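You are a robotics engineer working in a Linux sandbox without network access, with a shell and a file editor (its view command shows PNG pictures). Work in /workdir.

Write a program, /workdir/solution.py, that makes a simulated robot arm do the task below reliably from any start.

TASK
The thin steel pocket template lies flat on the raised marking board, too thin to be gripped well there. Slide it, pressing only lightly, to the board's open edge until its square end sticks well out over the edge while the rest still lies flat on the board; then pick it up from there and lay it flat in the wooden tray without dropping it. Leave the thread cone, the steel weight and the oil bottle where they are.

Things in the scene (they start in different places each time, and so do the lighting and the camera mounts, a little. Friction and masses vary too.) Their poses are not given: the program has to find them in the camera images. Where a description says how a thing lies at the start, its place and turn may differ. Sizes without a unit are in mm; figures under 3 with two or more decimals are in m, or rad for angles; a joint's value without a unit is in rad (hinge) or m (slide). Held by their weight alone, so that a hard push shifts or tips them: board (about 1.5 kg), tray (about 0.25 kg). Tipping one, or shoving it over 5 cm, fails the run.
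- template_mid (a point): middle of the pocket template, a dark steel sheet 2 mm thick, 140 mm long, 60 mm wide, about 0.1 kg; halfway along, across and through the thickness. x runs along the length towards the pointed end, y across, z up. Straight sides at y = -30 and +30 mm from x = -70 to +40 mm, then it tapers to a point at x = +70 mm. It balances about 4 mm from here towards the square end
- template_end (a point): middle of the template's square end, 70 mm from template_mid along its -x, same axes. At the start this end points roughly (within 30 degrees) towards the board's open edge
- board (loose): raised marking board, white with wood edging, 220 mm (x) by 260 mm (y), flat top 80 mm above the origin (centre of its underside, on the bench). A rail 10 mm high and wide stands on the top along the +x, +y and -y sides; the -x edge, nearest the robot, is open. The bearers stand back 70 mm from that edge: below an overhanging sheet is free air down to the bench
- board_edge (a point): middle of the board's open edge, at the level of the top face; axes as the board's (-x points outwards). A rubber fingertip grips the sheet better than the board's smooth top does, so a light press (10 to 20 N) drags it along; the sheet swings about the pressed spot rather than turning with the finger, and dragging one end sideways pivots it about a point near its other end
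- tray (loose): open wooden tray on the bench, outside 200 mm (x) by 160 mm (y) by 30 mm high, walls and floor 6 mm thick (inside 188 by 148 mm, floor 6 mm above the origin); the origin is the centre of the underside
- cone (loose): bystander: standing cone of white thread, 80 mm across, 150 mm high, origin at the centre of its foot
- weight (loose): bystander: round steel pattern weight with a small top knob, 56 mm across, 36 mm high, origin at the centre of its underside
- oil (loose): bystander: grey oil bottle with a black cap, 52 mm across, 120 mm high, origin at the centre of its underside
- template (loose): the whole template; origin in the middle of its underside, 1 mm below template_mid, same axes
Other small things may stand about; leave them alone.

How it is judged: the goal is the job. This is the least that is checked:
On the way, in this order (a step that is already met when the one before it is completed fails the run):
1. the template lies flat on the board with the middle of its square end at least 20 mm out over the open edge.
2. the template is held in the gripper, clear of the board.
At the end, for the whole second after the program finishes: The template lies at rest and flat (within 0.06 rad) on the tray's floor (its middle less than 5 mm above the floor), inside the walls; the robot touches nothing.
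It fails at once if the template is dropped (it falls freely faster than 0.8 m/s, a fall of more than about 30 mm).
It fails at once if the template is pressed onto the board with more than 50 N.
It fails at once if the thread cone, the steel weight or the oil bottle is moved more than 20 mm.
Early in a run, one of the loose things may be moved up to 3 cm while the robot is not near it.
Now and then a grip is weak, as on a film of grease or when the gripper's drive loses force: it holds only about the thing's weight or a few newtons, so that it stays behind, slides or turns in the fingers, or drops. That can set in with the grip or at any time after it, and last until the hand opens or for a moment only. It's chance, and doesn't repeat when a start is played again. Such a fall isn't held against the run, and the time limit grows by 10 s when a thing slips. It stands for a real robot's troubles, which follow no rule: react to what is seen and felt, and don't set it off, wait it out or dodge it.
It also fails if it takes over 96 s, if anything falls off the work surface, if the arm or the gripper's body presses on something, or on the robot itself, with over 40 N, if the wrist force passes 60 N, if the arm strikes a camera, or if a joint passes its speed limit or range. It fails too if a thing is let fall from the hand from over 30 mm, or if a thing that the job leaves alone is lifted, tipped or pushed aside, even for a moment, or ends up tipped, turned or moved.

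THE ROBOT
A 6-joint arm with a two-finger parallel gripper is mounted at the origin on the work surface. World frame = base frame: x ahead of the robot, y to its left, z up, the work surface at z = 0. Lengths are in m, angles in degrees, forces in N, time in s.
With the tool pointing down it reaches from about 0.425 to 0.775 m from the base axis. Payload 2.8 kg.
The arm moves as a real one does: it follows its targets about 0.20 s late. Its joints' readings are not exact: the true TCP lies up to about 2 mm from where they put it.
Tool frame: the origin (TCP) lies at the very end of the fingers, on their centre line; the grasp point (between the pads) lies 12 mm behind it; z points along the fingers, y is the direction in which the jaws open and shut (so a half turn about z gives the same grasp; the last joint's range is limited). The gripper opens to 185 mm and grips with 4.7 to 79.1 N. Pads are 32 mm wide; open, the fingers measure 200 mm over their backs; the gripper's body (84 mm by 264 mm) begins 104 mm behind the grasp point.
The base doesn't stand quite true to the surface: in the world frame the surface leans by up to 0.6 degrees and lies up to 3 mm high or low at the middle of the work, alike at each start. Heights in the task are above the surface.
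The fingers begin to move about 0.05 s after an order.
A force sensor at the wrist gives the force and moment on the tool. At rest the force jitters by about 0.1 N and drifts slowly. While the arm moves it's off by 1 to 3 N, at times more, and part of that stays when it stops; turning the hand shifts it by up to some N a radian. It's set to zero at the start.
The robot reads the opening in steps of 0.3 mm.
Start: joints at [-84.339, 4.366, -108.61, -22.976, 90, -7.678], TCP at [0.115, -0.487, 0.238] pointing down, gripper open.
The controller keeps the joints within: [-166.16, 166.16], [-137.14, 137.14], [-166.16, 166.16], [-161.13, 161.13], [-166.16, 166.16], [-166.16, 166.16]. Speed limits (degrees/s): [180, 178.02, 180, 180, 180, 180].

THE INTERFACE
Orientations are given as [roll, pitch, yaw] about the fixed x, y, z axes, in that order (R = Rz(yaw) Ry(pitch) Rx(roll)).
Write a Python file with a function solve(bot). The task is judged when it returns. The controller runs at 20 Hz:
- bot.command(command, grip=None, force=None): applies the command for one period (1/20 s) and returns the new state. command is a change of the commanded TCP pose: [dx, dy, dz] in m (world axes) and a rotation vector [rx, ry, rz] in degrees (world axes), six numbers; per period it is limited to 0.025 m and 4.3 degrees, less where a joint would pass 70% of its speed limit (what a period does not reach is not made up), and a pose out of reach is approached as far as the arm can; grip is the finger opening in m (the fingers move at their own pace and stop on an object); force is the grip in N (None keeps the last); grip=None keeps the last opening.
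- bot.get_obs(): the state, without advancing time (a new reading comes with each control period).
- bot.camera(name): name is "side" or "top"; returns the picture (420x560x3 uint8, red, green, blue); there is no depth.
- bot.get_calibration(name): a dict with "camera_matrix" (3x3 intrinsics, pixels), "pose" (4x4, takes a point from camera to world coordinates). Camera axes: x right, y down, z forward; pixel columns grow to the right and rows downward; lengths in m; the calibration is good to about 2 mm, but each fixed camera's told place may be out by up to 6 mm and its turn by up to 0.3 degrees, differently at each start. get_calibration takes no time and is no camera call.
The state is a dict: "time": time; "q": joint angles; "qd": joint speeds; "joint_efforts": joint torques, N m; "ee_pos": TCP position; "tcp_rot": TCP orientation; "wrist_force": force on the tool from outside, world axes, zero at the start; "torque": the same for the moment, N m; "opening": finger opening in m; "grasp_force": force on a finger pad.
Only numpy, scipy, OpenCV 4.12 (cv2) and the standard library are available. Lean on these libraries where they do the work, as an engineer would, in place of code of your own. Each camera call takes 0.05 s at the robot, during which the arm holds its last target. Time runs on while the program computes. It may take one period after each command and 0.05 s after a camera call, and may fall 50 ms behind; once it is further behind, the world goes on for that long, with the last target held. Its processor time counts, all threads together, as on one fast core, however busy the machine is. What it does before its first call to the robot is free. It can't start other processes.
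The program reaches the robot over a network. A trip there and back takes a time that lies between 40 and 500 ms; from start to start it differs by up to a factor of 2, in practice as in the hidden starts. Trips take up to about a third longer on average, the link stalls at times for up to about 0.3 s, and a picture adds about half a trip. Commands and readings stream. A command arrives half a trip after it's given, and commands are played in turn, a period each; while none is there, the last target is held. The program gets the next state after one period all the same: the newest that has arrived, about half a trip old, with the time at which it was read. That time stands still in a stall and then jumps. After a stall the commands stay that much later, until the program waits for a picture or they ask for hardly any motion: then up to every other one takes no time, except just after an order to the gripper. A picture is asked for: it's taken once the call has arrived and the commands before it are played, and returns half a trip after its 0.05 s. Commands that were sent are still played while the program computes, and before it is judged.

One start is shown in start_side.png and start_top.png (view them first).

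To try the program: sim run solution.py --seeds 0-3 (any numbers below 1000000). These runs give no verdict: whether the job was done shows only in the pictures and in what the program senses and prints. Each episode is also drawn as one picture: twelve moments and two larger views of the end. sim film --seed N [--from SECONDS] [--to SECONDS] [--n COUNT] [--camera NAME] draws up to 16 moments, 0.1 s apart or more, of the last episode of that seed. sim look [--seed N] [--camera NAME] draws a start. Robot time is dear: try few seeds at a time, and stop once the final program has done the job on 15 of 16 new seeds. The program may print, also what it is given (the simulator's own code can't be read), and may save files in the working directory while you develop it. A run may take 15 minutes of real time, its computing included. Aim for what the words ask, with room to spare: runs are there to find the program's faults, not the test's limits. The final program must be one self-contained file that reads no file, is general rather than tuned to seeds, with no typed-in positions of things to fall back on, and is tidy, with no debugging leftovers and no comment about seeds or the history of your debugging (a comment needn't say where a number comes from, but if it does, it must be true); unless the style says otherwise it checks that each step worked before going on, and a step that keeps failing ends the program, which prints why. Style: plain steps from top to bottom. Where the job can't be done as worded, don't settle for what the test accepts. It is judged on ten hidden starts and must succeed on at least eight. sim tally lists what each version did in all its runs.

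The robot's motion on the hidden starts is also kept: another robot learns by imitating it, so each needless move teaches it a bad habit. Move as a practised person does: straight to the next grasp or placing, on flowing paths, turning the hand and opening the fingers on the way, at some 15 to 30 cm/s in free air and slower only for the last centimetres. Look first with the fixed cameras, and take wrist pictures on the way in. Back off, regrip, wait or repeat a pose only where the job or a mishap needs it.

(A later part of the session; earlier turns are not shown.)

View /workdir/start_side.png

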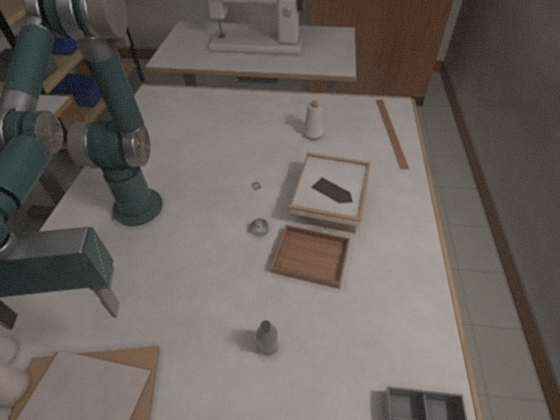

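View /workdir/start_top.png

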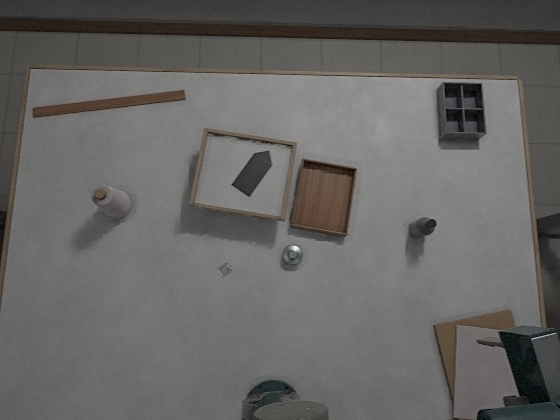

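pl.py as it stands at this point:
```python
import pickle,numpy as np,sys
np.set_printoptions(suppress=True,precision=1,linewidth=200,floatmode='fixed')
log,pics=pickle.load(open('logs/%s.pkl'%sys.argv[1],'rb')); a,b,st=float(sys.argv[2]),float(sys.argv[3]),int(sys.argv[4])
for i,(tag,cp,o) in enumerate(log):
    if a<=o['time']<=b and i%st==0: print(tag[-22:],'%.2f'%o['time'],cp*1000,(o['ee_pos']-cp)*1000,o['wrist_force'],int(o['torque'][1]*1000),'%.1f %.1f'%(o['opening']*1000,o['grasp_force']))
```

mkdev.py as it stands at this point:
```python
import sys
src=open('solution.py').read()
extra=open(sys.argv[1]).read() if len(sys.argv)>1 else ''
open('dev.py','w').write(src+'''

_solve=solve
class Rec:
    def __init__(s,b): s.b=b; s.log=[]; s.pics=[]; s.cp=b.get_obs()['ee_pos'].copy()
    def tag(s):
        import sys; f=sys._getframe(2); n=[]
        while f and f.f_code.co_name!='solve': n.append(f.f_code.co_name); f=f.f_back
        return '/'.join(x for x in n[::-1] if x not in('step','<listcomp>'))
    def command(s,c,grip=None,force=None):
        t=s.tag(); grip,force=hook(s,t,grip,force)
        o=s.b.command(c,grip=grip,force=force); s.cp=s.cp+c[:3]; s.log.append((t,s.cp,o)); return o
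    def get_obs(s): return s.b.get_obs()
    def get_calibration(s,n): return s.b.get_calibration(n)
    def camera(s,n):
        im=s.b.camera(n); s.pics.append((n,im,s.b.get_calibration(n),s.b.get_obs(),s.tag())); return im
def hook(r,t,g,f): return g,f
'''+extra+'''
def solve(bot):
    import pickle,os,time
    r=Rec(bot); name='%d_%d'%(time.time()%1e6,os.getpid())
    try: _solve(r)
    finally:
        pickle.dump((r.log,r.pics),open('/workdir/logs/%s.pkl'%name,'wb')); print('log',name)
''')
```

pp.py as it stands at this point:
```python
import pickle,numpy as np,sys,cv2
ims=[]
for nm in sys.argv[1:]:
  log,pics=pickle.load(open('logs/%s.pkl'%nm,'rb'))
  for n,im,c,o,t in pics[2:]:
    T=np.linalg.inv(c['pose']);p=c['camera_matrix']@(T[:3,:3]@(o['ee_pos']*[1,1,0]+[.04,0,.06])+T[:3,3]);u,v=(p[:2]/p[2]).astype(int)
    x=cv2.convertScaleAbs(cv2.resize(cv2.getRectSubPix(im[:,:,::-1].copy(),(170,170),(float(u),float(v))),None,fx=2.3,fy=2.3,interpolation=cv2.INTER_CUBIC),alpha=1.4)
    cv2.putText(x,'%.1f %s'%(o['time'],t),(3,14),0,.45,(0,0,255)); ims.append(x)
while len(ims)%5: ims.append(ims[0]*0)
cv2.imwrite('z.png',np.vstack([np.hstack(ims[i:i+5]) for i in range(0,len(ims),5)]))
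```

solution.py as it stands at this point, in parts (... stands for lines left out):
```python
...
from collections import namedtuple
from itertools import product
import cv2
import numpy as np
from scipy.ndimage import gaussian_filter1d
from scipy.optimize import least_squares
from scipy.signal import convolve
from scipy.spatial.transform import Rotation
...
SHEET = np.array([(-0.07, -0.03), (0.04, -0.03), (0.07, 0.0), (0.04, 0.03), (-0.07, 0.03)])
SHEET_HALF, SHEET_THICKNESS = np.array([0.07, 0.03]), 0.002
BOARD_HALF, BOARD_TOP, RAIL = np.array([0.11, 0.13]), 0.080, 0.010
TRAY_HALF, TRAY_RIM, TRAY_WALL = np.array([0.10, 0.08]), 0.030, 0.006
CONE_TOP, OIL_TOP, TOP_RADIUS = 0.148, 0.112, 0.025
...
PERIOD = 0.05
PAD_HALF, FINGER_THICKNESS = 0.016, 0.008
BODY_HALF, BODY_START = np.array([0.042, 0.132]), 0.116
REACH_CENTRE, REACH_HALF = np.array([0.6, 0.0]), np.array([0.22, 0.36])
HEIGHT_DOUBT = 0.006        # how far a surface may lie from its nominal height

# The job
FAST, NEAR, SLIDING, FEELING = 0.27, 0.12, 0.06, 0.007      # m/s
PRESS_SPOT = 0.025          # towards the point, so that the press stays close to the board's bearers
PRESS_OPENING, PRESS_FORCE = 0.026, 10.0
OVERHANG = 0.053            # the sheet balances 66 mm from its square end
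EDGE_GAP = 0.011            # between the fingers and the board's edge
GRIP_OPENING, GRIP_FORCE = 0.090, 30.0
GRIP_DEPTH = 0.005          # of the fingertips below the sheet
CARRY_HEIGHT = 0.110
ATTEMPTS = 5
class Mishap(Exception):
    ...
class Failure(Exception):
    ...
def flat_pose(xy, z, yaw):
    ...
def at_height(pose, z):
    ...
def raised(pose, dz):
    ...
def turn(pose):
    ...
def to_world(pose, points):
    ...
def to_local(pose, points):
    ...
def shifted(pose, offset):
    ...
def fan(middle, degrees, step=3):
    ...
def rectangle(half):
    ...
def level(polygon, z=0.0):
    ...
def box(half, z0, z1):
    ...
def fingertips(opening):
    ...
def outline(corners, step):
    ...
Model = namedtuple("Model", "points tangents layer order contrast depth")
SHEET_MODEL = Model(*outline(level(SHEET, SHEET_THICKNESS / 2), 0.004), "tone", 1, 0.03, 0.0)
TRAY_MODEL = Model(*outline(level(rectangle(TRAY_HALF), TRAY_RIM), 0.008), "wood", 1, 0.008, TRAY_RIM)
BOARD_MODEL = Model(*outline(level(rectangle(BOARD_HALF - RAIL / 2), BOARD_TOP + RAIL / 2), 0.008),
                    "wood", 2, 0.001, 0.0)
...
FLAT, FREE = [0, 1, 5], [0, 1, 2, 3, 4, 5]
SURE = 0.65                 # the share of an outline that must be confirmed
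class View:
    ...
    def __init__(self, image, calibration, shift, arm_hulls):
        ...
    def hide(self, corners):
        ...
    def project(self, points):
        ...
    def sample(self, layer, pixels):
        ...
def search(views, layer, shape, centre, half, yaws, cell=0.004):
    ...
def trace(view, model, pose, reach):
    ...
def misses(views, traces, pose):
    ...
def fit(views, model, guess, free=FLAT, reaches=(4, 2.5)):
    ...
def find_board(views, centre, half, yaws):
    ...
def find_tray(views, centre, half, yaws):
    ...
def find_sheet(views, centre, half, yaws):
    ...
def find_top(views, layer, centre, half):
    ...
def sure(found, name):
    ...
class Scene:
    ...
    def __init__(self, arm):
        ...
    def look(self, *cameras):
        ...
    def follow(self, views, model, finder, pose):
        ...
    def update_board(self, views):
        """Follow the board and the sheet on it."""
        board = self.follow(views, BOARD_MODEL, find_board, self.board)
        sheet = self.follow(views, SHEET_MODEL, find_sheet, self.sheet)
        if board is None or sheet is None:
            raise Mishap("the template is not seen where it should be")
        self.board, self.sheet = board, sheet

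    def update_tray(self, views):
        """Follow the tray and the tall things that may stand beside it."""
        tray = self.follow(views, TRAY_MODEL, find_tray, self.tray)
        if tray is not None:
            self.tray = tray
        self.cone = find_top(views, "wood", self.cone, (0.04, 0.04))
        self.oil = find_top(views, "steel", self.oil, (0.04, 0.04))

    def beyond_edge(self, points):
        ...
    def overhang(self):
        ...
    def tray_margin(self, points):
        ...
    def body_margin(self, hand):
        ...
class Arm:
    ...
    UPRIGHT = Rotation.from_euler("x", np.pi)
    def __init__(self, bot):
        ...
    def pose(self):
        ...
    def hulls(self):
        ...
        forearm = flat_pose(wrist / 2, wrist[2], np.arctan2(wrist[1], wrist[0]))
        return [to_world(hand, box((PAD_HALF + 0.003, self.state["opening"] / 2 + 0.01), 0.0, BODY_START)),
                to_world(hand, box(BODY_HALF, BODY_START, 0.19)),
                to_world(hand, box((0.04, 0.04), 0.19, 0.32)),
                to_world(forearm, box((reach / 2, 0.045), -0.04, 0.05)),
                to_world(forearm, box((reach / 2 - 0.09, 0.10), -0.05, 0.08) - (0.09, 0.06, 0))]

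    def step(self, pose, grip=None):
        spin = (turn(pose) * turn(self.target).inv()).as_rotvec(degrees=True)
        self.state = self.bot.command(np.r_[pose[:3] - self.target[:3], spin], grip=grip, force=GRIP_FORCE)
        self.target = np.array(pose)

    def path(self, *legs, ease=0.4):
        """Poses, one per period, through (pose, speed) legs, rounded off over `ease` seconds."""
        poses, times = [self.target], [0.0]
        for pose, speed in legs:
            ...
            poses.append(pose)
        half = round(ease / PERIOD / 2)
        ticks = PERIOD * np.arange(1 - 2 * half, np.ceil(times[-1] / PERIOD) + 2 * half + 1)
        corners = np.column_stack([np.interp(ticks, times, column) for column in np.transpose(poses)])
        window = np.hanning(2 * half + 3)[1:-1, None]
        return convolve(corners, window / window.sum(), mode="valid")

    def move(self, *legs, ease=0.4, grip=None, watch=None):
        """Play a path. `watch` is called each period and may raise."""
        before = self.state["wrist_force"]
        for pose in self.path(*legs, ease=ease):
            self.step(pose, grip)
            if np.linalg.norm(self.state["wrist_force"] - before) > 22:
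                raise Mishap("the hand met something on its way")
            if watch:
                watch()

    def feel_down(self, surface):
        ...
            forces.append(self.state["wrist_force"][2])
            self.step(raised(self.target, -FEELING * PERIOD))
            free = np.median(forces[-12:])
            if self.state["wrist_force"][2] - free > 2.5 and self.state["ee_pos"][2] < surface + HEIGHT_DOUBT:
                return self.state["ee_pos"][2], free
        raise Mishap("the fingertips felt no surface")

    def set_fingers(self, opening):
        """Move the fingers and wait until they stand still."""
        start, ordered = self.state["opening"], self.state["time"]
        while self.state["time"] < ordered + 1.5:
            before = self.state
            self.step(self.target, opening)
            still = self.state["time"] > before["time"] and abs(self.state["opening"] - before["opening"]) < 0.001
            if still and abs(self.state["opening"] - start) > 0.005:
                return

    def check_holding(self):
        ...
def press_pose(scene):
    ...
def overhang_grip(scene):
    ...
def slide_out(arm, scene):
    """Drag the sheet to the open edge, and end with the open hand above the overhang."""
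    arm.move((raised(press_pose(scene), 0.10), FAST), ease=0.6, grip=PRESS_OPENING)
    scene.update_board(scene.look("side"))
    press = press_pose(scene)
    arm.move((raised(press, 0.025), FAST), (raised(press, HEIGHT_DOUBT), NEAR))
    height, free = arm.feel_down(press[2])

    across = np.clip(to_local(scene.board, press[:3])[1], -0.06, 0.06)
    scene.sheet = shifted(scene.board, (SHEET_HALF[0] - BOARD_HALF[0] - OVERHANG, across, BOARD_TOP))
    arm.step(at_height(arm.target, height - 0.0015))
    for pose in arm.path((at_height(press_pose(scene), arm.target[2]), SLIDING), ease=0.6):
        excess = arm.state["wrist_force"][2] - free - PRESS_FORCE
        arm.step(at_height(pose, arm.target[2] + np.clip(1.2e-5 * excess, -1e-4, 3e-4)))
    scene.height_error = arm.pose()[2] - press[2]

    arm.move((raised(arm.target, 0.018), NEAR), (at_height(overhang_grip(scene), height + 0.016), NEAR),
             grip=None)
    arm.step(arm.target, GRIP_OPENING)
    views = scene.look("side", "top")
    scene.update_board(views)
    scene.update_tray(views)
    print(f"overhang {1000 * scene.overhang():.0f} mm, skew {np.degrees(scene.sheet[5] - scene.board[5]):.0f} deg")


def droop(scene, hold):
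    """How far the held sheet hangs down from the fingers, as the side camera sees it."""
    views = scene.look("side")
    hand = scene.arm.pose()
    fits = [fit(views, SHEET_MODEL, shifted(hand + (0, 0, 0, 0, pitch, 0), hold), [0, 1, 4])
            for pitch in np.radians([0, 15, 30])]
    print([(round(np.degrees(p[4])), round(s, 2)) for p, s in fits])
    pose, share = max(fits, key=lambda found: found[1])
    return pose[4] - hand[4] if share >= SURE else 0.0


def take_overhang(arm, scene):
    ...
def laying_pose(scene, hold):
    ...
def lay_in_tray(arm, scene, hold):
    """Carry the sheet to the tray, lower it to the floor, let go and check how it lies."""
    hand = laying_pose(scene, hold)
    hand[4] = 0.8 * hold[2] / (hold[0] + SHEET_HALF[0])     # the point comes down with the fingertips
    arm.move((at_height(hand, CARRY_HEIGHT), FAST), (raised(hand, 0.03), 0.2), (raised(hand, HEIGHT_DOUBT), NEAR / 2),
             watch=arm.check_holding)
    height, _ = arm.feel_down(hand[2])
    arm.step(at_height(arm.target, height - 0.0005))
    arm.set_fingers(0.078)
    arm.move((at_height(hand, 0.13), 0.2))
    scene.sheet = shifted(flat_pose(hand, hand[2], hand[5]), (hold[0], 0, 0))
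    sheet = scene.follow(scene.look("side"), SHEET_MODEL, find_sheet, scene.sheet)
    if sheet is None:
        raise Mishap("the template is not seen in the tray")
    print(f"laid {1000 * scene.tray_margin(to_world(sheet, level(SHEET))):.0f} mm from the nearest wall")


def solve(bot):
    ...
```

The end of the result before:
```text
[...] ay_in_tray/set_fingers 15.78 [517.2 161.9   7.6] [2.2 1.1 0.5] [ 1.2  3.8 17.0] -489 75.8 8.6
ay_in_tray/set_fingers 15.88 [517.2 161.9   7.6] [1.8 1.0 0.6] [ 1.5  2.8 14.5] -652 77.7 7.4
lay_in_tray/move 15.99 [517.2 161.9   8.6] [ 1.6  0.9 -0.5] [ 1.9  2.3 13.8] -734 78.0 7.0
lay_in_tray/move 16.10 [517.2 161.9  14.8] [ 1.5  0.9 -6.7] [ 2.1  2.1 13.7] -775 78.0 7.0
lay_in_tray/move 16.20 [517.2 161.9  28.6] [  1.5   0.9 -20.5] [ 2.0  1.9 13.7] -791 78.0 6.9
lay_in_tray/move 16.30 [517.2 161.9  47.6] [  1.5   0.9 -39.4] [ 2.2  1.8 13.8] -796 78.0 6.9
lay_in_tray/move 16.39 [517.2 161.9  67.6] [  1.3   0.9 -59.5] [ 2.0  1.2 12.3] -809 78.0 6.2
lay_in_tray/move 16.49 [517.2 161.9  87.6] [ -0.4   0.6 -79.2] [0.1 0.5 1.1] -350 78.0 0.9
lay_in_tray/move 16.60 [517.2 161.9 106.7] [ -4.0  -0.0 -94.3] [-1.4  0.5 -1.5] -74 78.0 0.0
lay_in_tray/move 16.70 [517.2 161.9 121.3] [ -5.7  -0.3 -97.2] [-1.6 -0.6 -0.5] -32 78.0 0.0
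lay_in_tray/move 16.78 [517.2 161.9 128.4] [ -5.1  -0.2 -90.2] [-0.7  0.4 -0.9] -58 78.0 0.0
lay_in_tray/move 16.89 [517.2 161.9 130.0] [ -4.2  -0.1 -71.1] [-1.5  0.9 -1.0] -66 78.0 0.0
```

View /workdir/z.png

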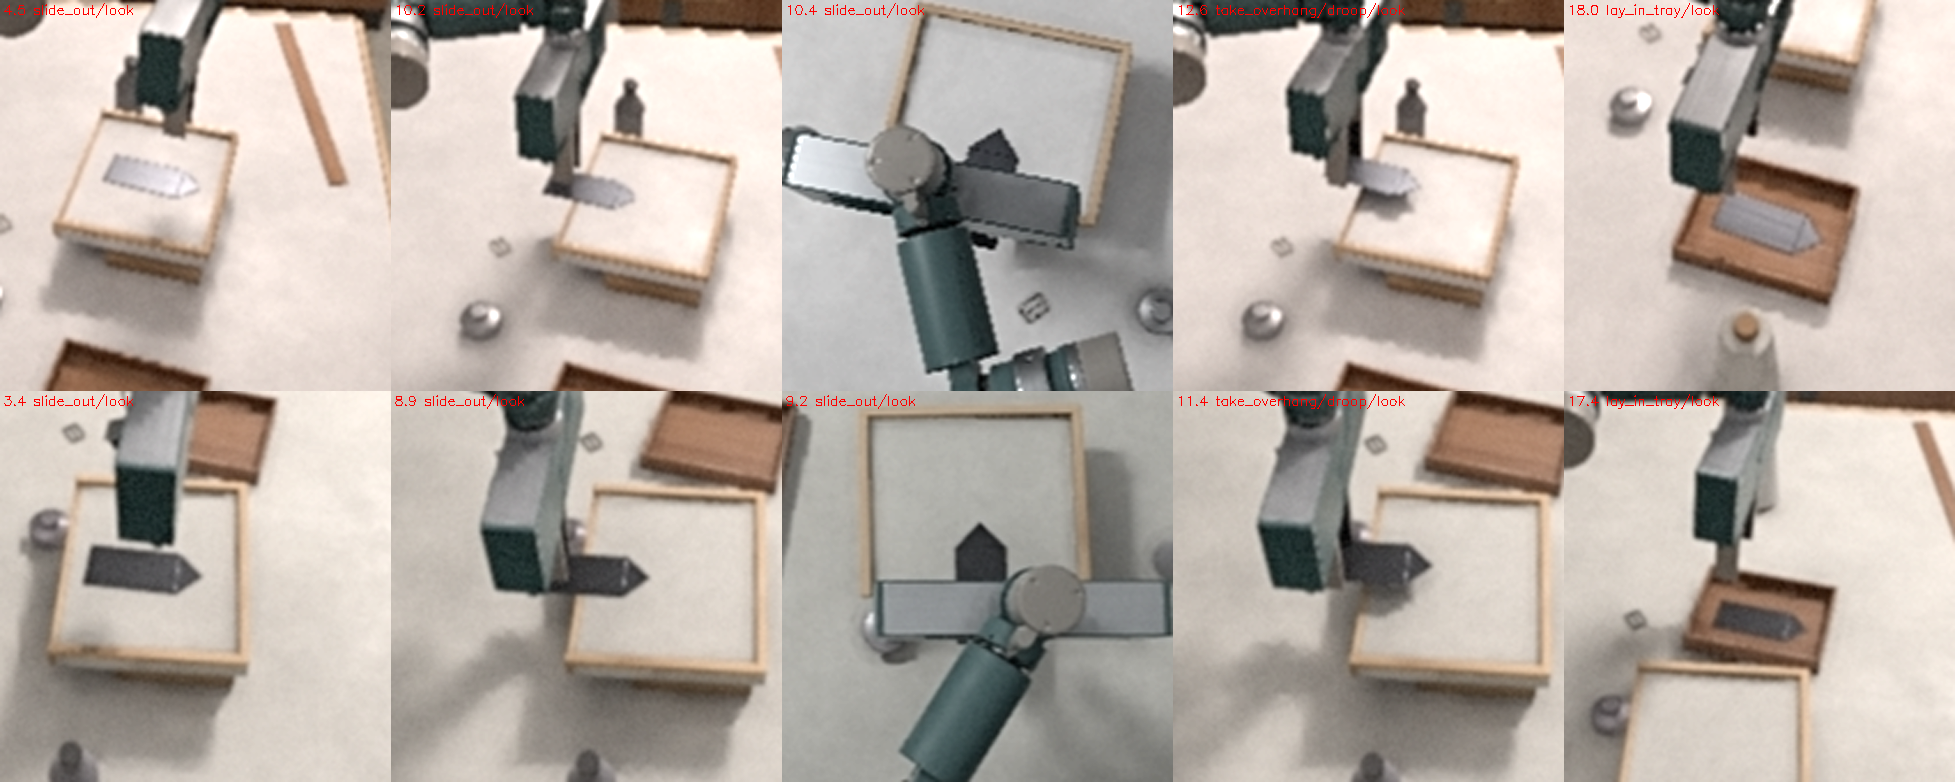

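```bash
cd /workdir; python3 pl.py 214755_5337 12 17.5 3 | cut -c8-; python3 - <<'E'
s=open('solution.py').read()
a=s.index('    def move(self'); b=s.index('    def set_fingers')
s=s[:a]+'''    def move(self, *legs, ease=0.4, grip=None, grip_after=0.0, watch=None):
        """Play a path, setting the fingers on the way. `watch` is called each period and may raise."""
        before = self.state["wrist_force"]
        for tick, pose in enumerate(self.path(*legs, ease=ease)):
            self.step(pose, grip if tick * PERIOD >= grip_after else None)
            if np.linalg.norm(self.state["wrist_force"] - before) > 22:
                raise Mishap("the hand met something on its way")
            if watch:
                watch()

    def feel_down(self, surface):
        """Creep down until the fingertips touch a surface at about the given height.

        Returns the surface's height and the wrist's vertical force before the touch.
        """
        wrist, pad = [], []
        while self.target[2] > surface - 2 * HEIGHT_DOUBT:
            wrist.append(self.state["wrist_force"][2])
            pad.append(self.state["grasp_force"])
            self.step(raised(self.target, -FEELING * PERIOD))
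            free = np.median(wrist[-12:])
            touching = self.state["grasp_force"] - min(pad[-6:]) > 0.8 or self.state["wrist_force"][2] - free > 7
            if touching and self.state["ee_pos"][2] < surface + HEIGHT_DOUBT:
                return self.state["ee_pos"][2], free
        raise Mishap("the fingertips felt no surface")

'''+s[b:]
s=s.replace('''NEAR),
             grip=None)
    arm.step(arm.target, GRIP_OPENING)
''','''NEAR),
             grip=GRIP_OPENING, grip_after=0.45)
''')
s=s.replace("0.06, 0.007 ","0.06, 0.006 ")
s=s.replace('''    arm.move((at_height(hand, CARRY_HEIGHT), FAST), (raised(hand, 0.03), 0.2), (raised(hand, HEIGHT_DOUBT), NEAR / 2),
             watch=arm.check_holding)
''','''    hand = raised(hand, scene.height_error)
    level_way = np.linspace(arm.target, at_height(hand, arm.target[2]), 20)
    over_board = np.abs(to_local(scene.board, level_way[:, :3])[:, 1]) < BOARD_HALF[1] + 0.075
    past_board = level_way[min(over_board.sum(), 19)]
    arm.move((past_board, FAST), (raised(hand, 0.05), FAST), (raised(hand, 0.02), NEAR),
             (raised(hand, 0.003), NEAR / 2), watch=arm.check_holding)
''')
s=s.replace("height - 0.0005))","height + 0.0003))")
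s=s.replace('''        self.board, self.sheet = board, sheet
''','''        print('moved',np.round(1000*(board-self.board)[:2]),np.round(1000*(sheet-self.sheet)[:2]))
        self.board, self.sheet = board, sheet
''').replace('''        if tray is not None:
''','''        print('tray',None if tray is None else np.round(1000*(tray-self.tray)[:2]),np.round(1000*(find_top(views, "wood", self.cone, (0.04, 0.04))-self.cone)),np.round(1000*(find_top(views, "steel", self.oil, (0.04, 0.04))-self.oil)))
        if tray is not None:
''').replace("round(s, 2)","round(float(s), 2)")
open('solution.py','w').write(s)
E
python3 mkdev.py; sim run dev.py --seeds 20-27
```

```text
erhang/move 12.03 [463.7 209.1  93.4] [  0.2  -0.4 -16.8] [-0.5  1.2  1.6] 113 59.6 29.6
erhang/move 12.18 [463.7 209.1 106.3] [ -3.0  -1.4 -29.0] [-0.2  1.4 -2.4] -2 59.6 29.5
erhang/move 12.33 [463.7 209.1 109.9] [ -2.4  -1.2 -19.5] [ 0.4  1.4 -1.0] 23 59.6 29.5
tray/move 12.72 [463.9 207.6 110.0] [-0.7  0.8 -0.6] [-0.1  1.2 -1.1] 37 59.6 29.5
tray/move 12.87 [466.7 191.4 110.0] [-3.5 17.0 -0.0] [-0.2  1.5 -1.1] 34 59.6 29.5
tray/move 13.02 [472.9 155.9 110.0] [-8.8 51.1  1.0] [-0.7  2.7 -1.6] 102 59.6 29.5
tray/move 13.17 [479.9 116.0 110.0] [-11.0  74.5   2.4] [ 0.3  2.7 -0.9] 61 59.6 29.5
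tray/move 13.32 [486.9  76.1 110.0] [-12.9  82.1   1.7] [ 0.3  2.6 -1.6] 53 59.6 29.5
tray/move 13.47 [493.8  36.2 110.0] [-12.3  83.9   2.2] [ 0.2  1.5 -1.0] 38 59.6 29.5
tray/move 13.62 [500.8  -3.7 110.0] [-12.3  84.1   2.2] [ 0.4  0.3 -0.5] -8 59.6 29.5
tray/move 13.76 [507.8 -43.6 110.0] [-15.5  86.6   1.5] [-0.6  0.8 -2.0] 44 59.6 29.5
tray/move 13.92 [514.7 -83.5 110.0] [-14.5  84.7   2.8] [ 0.2  1.7 -0.7] 11 59.6 29.5
tray/move 14.07 [ 521.7 -123.3  109.9] [-14.5  85.1   2.8] [ 0.5  1.1 -1.0] 16 59.6 29.5
tray/move 14.22 [ 527.5 -156.5  104.9] [-13.1  79.0   7.8] [-0.6  1.5 -1.8] -4 59.6 29.5
tray/move 14.37 [ 529.8 -169.6   84.8] [-8.3 52.8 27.7] [ 0.7  0.6 -1.3] -9 59.6 29.5
tray/move 14.52 [ 529.9 -170.5   56.3] [-3.2 21.8 50.3] [-0.5 -0.0 -1.3] 20 59.6 29.6
tray/move 14.67 [ 529.9 -170.5   35.0] [-0.0  5.6 53.5] [-0.0  1.4 -0.6] 27 59.6 29.5
tray/move 14.80 [ 529.9 -170.5   23.8] [ 2.7  0.6 43.7] [-0.3  0.9 -1.2] -28 59.6 29.5
tray/move 14.97 [ 529.9 -170.5   15.9] [ 1.7  0.1 26.8] [-1.0  0.9 -1.6] 21 59.6 29.5
tray/move 15.12 [ 529.9 -170.5   12.3] [ 1.9 -0.4 17.4] [-0.4  1.4 -1.0] -20 59.6 29.5
tray/feel_down 15.27 [ 529.9 -170.5   11.7] [ 0.9 -0.4  8.1] [-0.5  1.3 -1.8] -7 59.6 29.5
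tray/feel_down 15.42 [ 529.9 -170.5   10.6] [ 0.3 -0.4  4.2] [ 0.1  1.3 -1.4] -6 59.6 29.5
tray/feel_down 15.57 [ 529.9 -170.5    9.6] [ 0.4 -0.6  3.7] [-0.2  1.6 -1.0] -28 59.6 29.5
tray/feel_down 15.72 [ 529.9 -170.5    8.5] [ 0.3 -0.6  3.4] [ 0.1  1.2 -1.2] -15 59.6 29.5
tray/feel_down 15.87 [ 529.9 -170.5    7.5] [ 0.1 -0.5  3.1] [-0.2  1.6 -1.2] -8 59.6 29.5
tray/feel_down 16.02 [ 529.9 -170.5    6.4] [ 0.1 -0.5  3.0] [-0.1  1.1 -1.0] -2 59.6 29.5
tray/feel_down 16.17 [ 529.9 -170.5    5.4] [ 0.0 -0.5  3.0] [-0.2  1.3 -1.3] 0 59.6 29.6
ray/set_fingers 16.29 [ 529.9 -170.5    7.7] [ 0.6 -0.8  0.5] [-2.3  2.4  6.6] 553 59.6 33.6
ray/set_fingers 16.47 [ 529.9 -170.5    7.7] [ 1.2 -1.0  0.4] [-0.1  2.1  9.4] -38 61.2 5.1
ray/set_fingers 16.62 [ 529.9 -170.5    7.7] [ 1.2 -1.0  0.4] [0.1 2.7 9.4] -215 76.8 4.7
tray/move 16.77 [ 529.9 -170.5    8.8] [ 1.3 -1.0 -0.7] [0.8 4.5 9.7] -265 77.7 4.9
tray/move 16.79 [ 529.9 -170.5   20.9] [  1.2  -1.0 -12.9] [0.6 3.6 9.6] -249 78.0 4.8
tray/move 17.07 [ 529.9 -170.5   47.7] [  1.0  -1.0 -39.5] [2.1 1.4 3.7] -587 78.0 2.0
tray/move 17.19 [ 529.9 -170.5   77.7] [ -1.3   0.1 -68.4] [-0.4  1.1 -1.1] -68 78.0 0.0
tray/move 17.36 [ 529.9 -170.5  106.8] [ -3.9   1.2 -82.0] [-0.3  2.3 -1.0] -44 78.0 0.0
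seed 20: ran (17.92 s, 0.09 s of it while the program computed)
  peaks (forces smoothed over 0.04 s; joint_speed as a share of its limit): {'wrist_N': 15.33, 'joint_speed': 0.23}
  printed:
    moved [0. 1.] [-1.  5.]
    moved [ 1. -1.] [-0.  1.]
    tray [ -2. -25.] [0. 0. 0.] [0. 0. 0.]
    overhang 54 mm, skew -1 deg
    [(0, 0.92), (0, 0.92), (57, 0.38)]
    laid 22 mm from the nearest wall
    log 214831_7577
seed 21: ran (19.12 s, 0.1 s of it while the program computed)
  peaks (forces smoothed over 0.04 s; joint_speed as a share of its limit): {'wrist_N': 15.89, 'joint_speed': 0.24}
  printed:
    moved [0. 1.] [0. 3.]
    moved [ 0. -1.] [-1.  1.]
    tray [ 15. -23.] [0. 4. 0.] [0. 0. 0.]
    overhang 54 mm, skew -2 deg
    [(0, 1.0), (14, 0.6), (38, 0.58)]
    laid 21 mm from the nearest wall
    log 214831_7582
seed 22: ran (18.34 s, 0.09 s of it while the program computed)
  peaks (forces smoothed over 0.04 s; joint_speed as a share of its limit): {'wrist_N': 15.19, 'joint_speed': 0.21}
  printed:
    moved [-0.  0.] [-1.  3.]
    moved [ 0. -0.] [1. 3.]
    tray [ 17. -11.] [0. 0. 0.] [0. 0. 0.]
    overhang 52 mm, skew -0 deg
    [(0, 0.83), (-1, 0.86), (33, 0.58)]
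    laid 24 mm from the nearest wall
    log 214831_7585
seed 23: ran (20.17 s, 0.09 s of it while the program computed)
  peaks (forces smoothed over 0.04 s; joint_speed as a share of its limit): {'wrist_N': 15.53, 'joint_speed': 0.24}
  printed:
    moved [-0.  0.] [-1.  2.]
    moved [ 1. -0.] [0. 2.]
    tray [ 11. -21.] [0. 0. 0.] [4. 0. 0.]
    overhang 54 mm, skew -1 deg
    [(-1, 0.81), (16, 0.55), (39, 0.63)]
    laid 22 mm from the nearest wall
    log 214831_7584
seed 24: ran (18.53 s, 0.08 s of it while the program computed)
  peaks (forces smoothed over 0.04 s; joint_speed as a share of its limit): {'wrist_N': 15.67, 'joint_speed': 0.21}
  printed:
    moved [0. 1.] [-1.  1.]
    moved [-0. -1.] [2. 2.]
    tray [-10. -29.] [0. 0. 0.] [0. 0. 0.]
    overhang 51 mm, skew 0 deg
    [(4, 0.98), (4, 0.98), (35, 0.41)]
    laid 19 mm from the nearest wall
    log 214842_8751
seed 25: ran (19.14 s, 0.07 s of it while the program computed)
  peaks (forces smoothed over 0.04 s; joint_speed as a share of its limit): {'wrist_N': 15.06, 'joint_speed': 0.25}
  printed:
    moved [0. 0.] [0. 4.]
    moved [-0.  0.] [-0.  1.]
    tray [ 15. -14.] [0. 0. 0.] [4. 4. 0.]
    overhang 53 mm, skew -0 deg
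    [(3, 0.84), (3, 0.85), (34, 0.46)]
    laid 17 mm from the nearest wall
    log 214842_8754
seed 26: ran (19.12 s, 0.08 s of it while the program computed)
  peaks (forces smoothed over 0.04 s; joint_speed as a share of its limit): {'wrist_N': 15.39, 'joint_speed': 0.23}
  printed:
    moved [-0.  1.] [-1.  1.]
    moved [-0. -1.] [-1. -2.]
    tray [21. 11.] [0. 0. 0.] [0. 0. 0.]
    overhang 54 mm, skew -1 deg
    [(1, 1.0), (2, 1.0), (42, 0.26)]
    laid 19 mm from the nearest wall
    log 214844_8975
seed 27: ran (20.26 s, 0.09 s of it while the program computed)
  peaks (forces smoothed over 0.04 s; joint_speed as a share of its limit): {'wrist_N': 16.05, 'joint_speed': 0.25}
  printed:
    moved [ 0. -0.] [-0.  3.]
    moved [-1.  0.] [-1.  3.]
    tray [ 12. -25.] [0. 0. 0.] [0. 0. 0.]
    overhang 54 mm, skew 0 deg
    [(0, 0.74), (0, 0.74), (-12, 0.4)]
    stopped: the template is not seen in the tray
    log 214844_8978
seed 20 drawn, picture: /workdir/pics/film_27_20.png
seed 21 drawn, picture: /workdir/pics/film_27_21.png
seed 22 drawn, picture: /workdir/pics/film_27_22.png
seed 23 drawn, picture: /workdir/pics/film_27_23.png
seed 24 drawn, picture: /workdir/pics/film_27_24.png
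seed 25 drawn, picture: /workdir/pics/film_27_25.png
seed 26 drawn, picture: /workdir/pics/film_27_26.png
seed 27 drawn, picture: /workdir/pics/film_27_27.png
8 run
```

```bash
cd /workdir; python3 pp.py 214844_8978 214842_8754 214831_7584;  python3 pl.py 214844_8978 11 19 3 | cut -c8-
cat > t6.py <<'E'
exec(open('solution.py').read())
import pickle,glob
for f in sorted(glob.glob('logs/*')):
    log,pics=pickle.load(open(f,'rb'))
    V=[View(im,c,0,[]) for n,im,c,o,t in pics]
    t,_=find_tray([V[0]],REACH_CENTRE,REACH_HALF,fan(0,33)); r=[]
    for v,p in zip(V,pics):
        q,s=find_tray([v],t,(.045,.045),fan(t[5],12,4)); r.append('%.1f%s:%d,%d,%d(%.1f)'%(p[3]['time'],p[0][0],*((q-t)[FLAT]*[1000,1000,57]),s))
    print(f[5:],*r)
E
python3 t6.py
```

View /workdir/z.png

```text
erhang/move 11.08 [533.1 -83.0  75.4] [ 0.1 -2.9 12.7] [-0.8  3.5 -0.1] 11 89.9 0.0
ang/set_fingers 11.24 [533.1 -83.0  75.3] [-0.5 -1.5  4.4] [-0.8  2.9 -0.2] 15 89.9 0.0
ang/set_fingers 11.38 [533.1 -83.0  75.3] [-0.2 -0.8  1.6] [-1.0  2.9 -0.1] 7 89.9 0.0
ang/set_fingers 11.53 [533.1 -83.0  75.3] [ 0.1 -0.6  1.2] [-0.7  2.8  0.2] 14 68.0 0.0
erhang/move 11.68 [533.1 -83.0  75.4] [ 0.2 -0.5  1.0] [-1.1  2.7  0.8] 74 59.3 30.0
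erhang/move 11.81 [533.1 -83.0  79.7] [ 0.2 -0.5 -3.3] [-0.6  2.8  0.6] -9 59.6 18.4
erhang/move 11.98 [533.1 -83.0  93.2] [  0.2  -0.5 -16.9] [-0.8  2.6  0.4] -7 59.6 14.2
erhang/move 12.12 [533.1 -83.0 106.2] [ -2.2   0.2 -29.7] [-0.5  2.8 -1.0] -26 59.6 14.2
erhang/move 12.28 [533.1 -83.0 109.9] [ -2.5   0.2 -21.3] [-0.8  2.6 -0.9] 42 59.3 30.0
tray/move 12.68 [533.4 -81.6 110.0] [-0.6 -1.8 -0.3] [-0.8  2.9 -0.9] 39 59.3 30.0
tray/move 12.83 [537.0 -65.5 110.0] [ -4.2 -17.8   0.0] [-0.8  2.8 -0.9] 50 59.3 30.0
tray/move 12.99 [545.0 -30.3 110.0] [-11.5 -50.8   0.4] [-1.4  1.7 -1.0] 80 59.3 30.0
tray/move 13.15 [553.8   9.2 110.0] [-16.3 -74.6   2.1] [-0.9  0.7 -0.9] 83 59.3 30.0
tray/move 13.28 [562.7  48.7 110.0] [-18.8 -89.3   3.7] [-0.5  2.6 -0.3] 64 59.3 30.0
tray/move 13.42 [571.2  86.3 108.0] [-19.3 -92.2   5.8] [-0.6  2.0 -0.9] 42 59.3 30.0
tray/move 13.60 [576.1 108.3  90.4] [-16.3 -77.8  23.3] [-0.9  1.3 -0.7] 51 59.3 30.0
tray/move 13.75 [577.0 112.0  60.1] [-10.1 -51.5  53.2] [-0.7  3.1 -0.3] 11 59.3 30.0
tray/move 13.90 [577.0 112.0  38.2] [ -3.4 -21.3  67.9] [-0.9  3.5 -0.7] 39 59.3 30.0
tray/move 14.04 [577.0 112.0  24.2] [ 0.8 -5.8 62.1] [-0.3  3.2 -0.7] 15 59.3 30.0
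tray/move 14.19 [577.0 112.0  15.2] [ 3.3 -1.0 46.3] [-0.2  3.3 -1.6] -12 59.3 30.0
tray/move 14.34 [577.0 112.0  10.9] [ 2.9 -0.2 30.3] [-0.5  2.7 -0.7] -2 59.3 30.0
tray/move 14.49 [577.0 112.0  10.3] [ 2.6  0.1 17.0] [-0.9  3.0 -1.1] 0 59.3 30.0
tray/feel_down 14.64 [577.0 112.0   9.4] [0.8 0.1 7.7] [-0.5  2.5 -1.2] 3 59.3 30.0
tray/feel_down 14.80 [577.0 112.0   8.5] [0.5 0.2 4.4] [-0.9  2.9  0.5] -65 59.3 30.0
tray/feel_down 14.94 [577.0 112.0   7.6] [0.7 0.3 4.1] [-1.2  2.6  1.1] -96 59.3 30.0
tray/feel_down 15.09 [577.0 112.0   6.7] [0.6 0.2 3.8] [-1.2  2.6  2.1] -209 59.3 30.0
tray/feel_down 15.25 [577.0 112.0   5.8] [0.5 0.2 3.6] [-1.2  2.7  3.3] -309 59.3 30.0
tray/feel_down 15.39 [577.0 112.0   4.9] [0.4 0.3 3.5] [-1.0  2.5  3.3] -386 59.3 30.0
tray 15.54 [577.0 112.0   8.2] [ 0.7  0.3 -0.3] [-3.7  2.5  9.9] 192 59.3 33.1
ray/set_fingers 15.70 [577.0 112.0   8.2] [ 1.4  0.4 -0.4] [-4.4  2.3 15.2] 463 59.3 35.7
ray/set_fingers 15.84 [577.0 112.0   8.2] [ 1.6  1.0 -0.4] [ 0.1  6.4 13.6] -240 66.8 6.7
ray/set_fingers 16.00 [577.0 112.0   8.2] [ 1.4  0.9 -0.3] [ 0.8  5.0 10.1] -413 77.7 5.0
tray/move 16.13 [577.0 112.0   9.2] [ 1.2  0.9 -1.4] [1.4 4.3 8.8] -581 78.0 4.4
tray/move 16.29 [577.0 112.0  21.4] [  1.1   0.9 -13.6] [1.7 4.0 8.7] -621 78.0 4.3
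tray/move 16.44 [577.0 112.0  48.2] [  0.3   0.8 -40.2] [1.1 3.4 3.3] -444 78.0 1.7
tray/move 16.59 [577.0 112.0  78.2] [ -3.5   0.5 -64.9] [-0.7  2.4 -1.4] -78 78.0 0.0
tray/move 16.74 [577.0 112.0 107.3] [ -4.5   0.1 -73.5] [-1.3  3.9 -0.1] -50 78.0 0.0
tray/move 16.90 [577.0 112.0 126.0] [ -3.3   0.2 -62.3] [-0.8  2.8  0.0] -57 78.0 0.0
tray/move 17.04 [577.0 112.0 130.0] [ -2.6   0.2 -38.8] [-1.2  2.0  0.1] -57 78.0 0.0
[577.0 112.0 130.0] [-1.1  0.1 -1.8] [-0.6  2.8  0.0] -41 78.0 0.0
[577.0 112.0 130.0] [-0.7 -0.4 -0.7] [-0.7  2.6 -0.2] -36 78.0 0.0
[577.0 112.0 130.0] [-0.4 -0.5  0.0] [-0.8  2.8 -0.3] -37 78.0 0.0
[577.0 112.0 130.0] [-0.1 -0.5  0.5] [-0.8  2.9 -0.1] -32 78.0 0.0
[577.0 112.0 130.0] [-0.0 -0.5  0.6] [-0.8  2.7 -0.3] -37 78.0 0.0
[577.0 112.0 130.0] [ 0.0 -0.5  0.7] [-0.9  2.7 -0.2] -39 78.0 0.0
[577.0 112.0 130.0] [ 0.0 -0.5  0.7] [-0.6  2.7 -0.2] -33 78.0 0.0
214755_5337.pkl 0.2t:0,0,0(1.0) 0.4s:0,3,0(1.0) 4.5s:15,14,0(1.0) 10.2s:15,13,0(1.0) 10.4t:14,10,0(1.0) 12.6s:15,13,0(1.0) 18.0s:15,13,0(0.9)
214755_5338.pkl 0.2t:0,0,0(1.0) 0.4s:2,-1,0(1.0) 3.4s:23,-14,2(0.5) 8.9s:23,-10,0(0.9) 9.2t:21,-8,0(1.0) 11.4s:23,-10,0(0.9) 17.4s:20,-19,0(0.7)
214831_7577.pkl 0.2t:0,0,0(1.0) 0.4s:2,-5,0(0.8) 3.7s:-36,2,7(0.1) 9.4s:0,-30,0(0.7) 9.6t:-1,-25,0(1.0) 11.8s:0,-29,0(0.7) 16.6s:-15,40,-1(0.5)
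214831_7582.pkl 0.2t:0,0,0(1.0) 0.3s:-10,-7,0(1.0) 4.5s:5,-32,0(1.0) 10.3s:5,-32,0(1.0) 10.5t:15,-25,0(1.0) 12.7s:5,-32,0(1.0) 17.8s:5,-33,0(0.9)
214831_7584.pkl 0.2t:0,0,0(1.0) 0.5s:-7,0,0(1.0) 4.7s:2,-20,0(1.0) 10.6s:3,-20,0(1.0) 10.9t:10,-21,0(1.0) 13.3s:3,-20,0(1.0) 18.8s:3,-20,0(0.8)
214831_7585.pkl 0.1t:0,0,0(1.0) 0.4s:-3,5,0(1.0) 3.7s:-48,-2,0(0.4) 9.9s:13,-6,0(0.8) 10.1t:17,-10,0(1.0) 12.3s:13,-6,0(0.8) 17.0s:11,0,-2(0.9)
214842_8751.pkl 0.2t:0,0,0(1.0) 0.4s:5,-19,0(1.0) 3.7s:-40,-38,-1(0.4) 9.7s:-4,-46,0(0.9) 9.8t:-9,-28,0(1.0) 12.1s:-4,-46,0(0.9) 17.2s:2,14,6(0.5)
214842_8754.pkl 0.2t:0,0,0(1.0) 0.4s:5,3,0(1.0) 4.3s:5,3,0(1.0) 10.2s:22,-9,0(1.0) 10.4t:15,-12,0(1.0) 12.7s:22,-9,0(1.0) 17.8s:18,-2,-1(0.9)
214844_8975.pkl 0.2t:0,0,0(1.0) 0.4s:8,-1,0(1.0) 4.5s:28,9,0(1.0) 10.1s:28,9,0(1.0) 10.3t:19,11,0(1.0) 12.7s:28,9,0(1.0) 17.7s:27,9,0(0.9)
214844_8978.pkl 0.1t:0,0,0(1.0) 0.4s:-8,1,-1(0.7) 4.0s:6,-9,-1(0.3) 10.2s:18,-6,25(0.2) 10.4t:12,-24,0(0.8) 12.6s:17,-3,23(0.2) 17.4s:7,17,0(0.3) 18.7s:2,-17,0(0.3) 18.9t:-45,-44,17(0.2)
```

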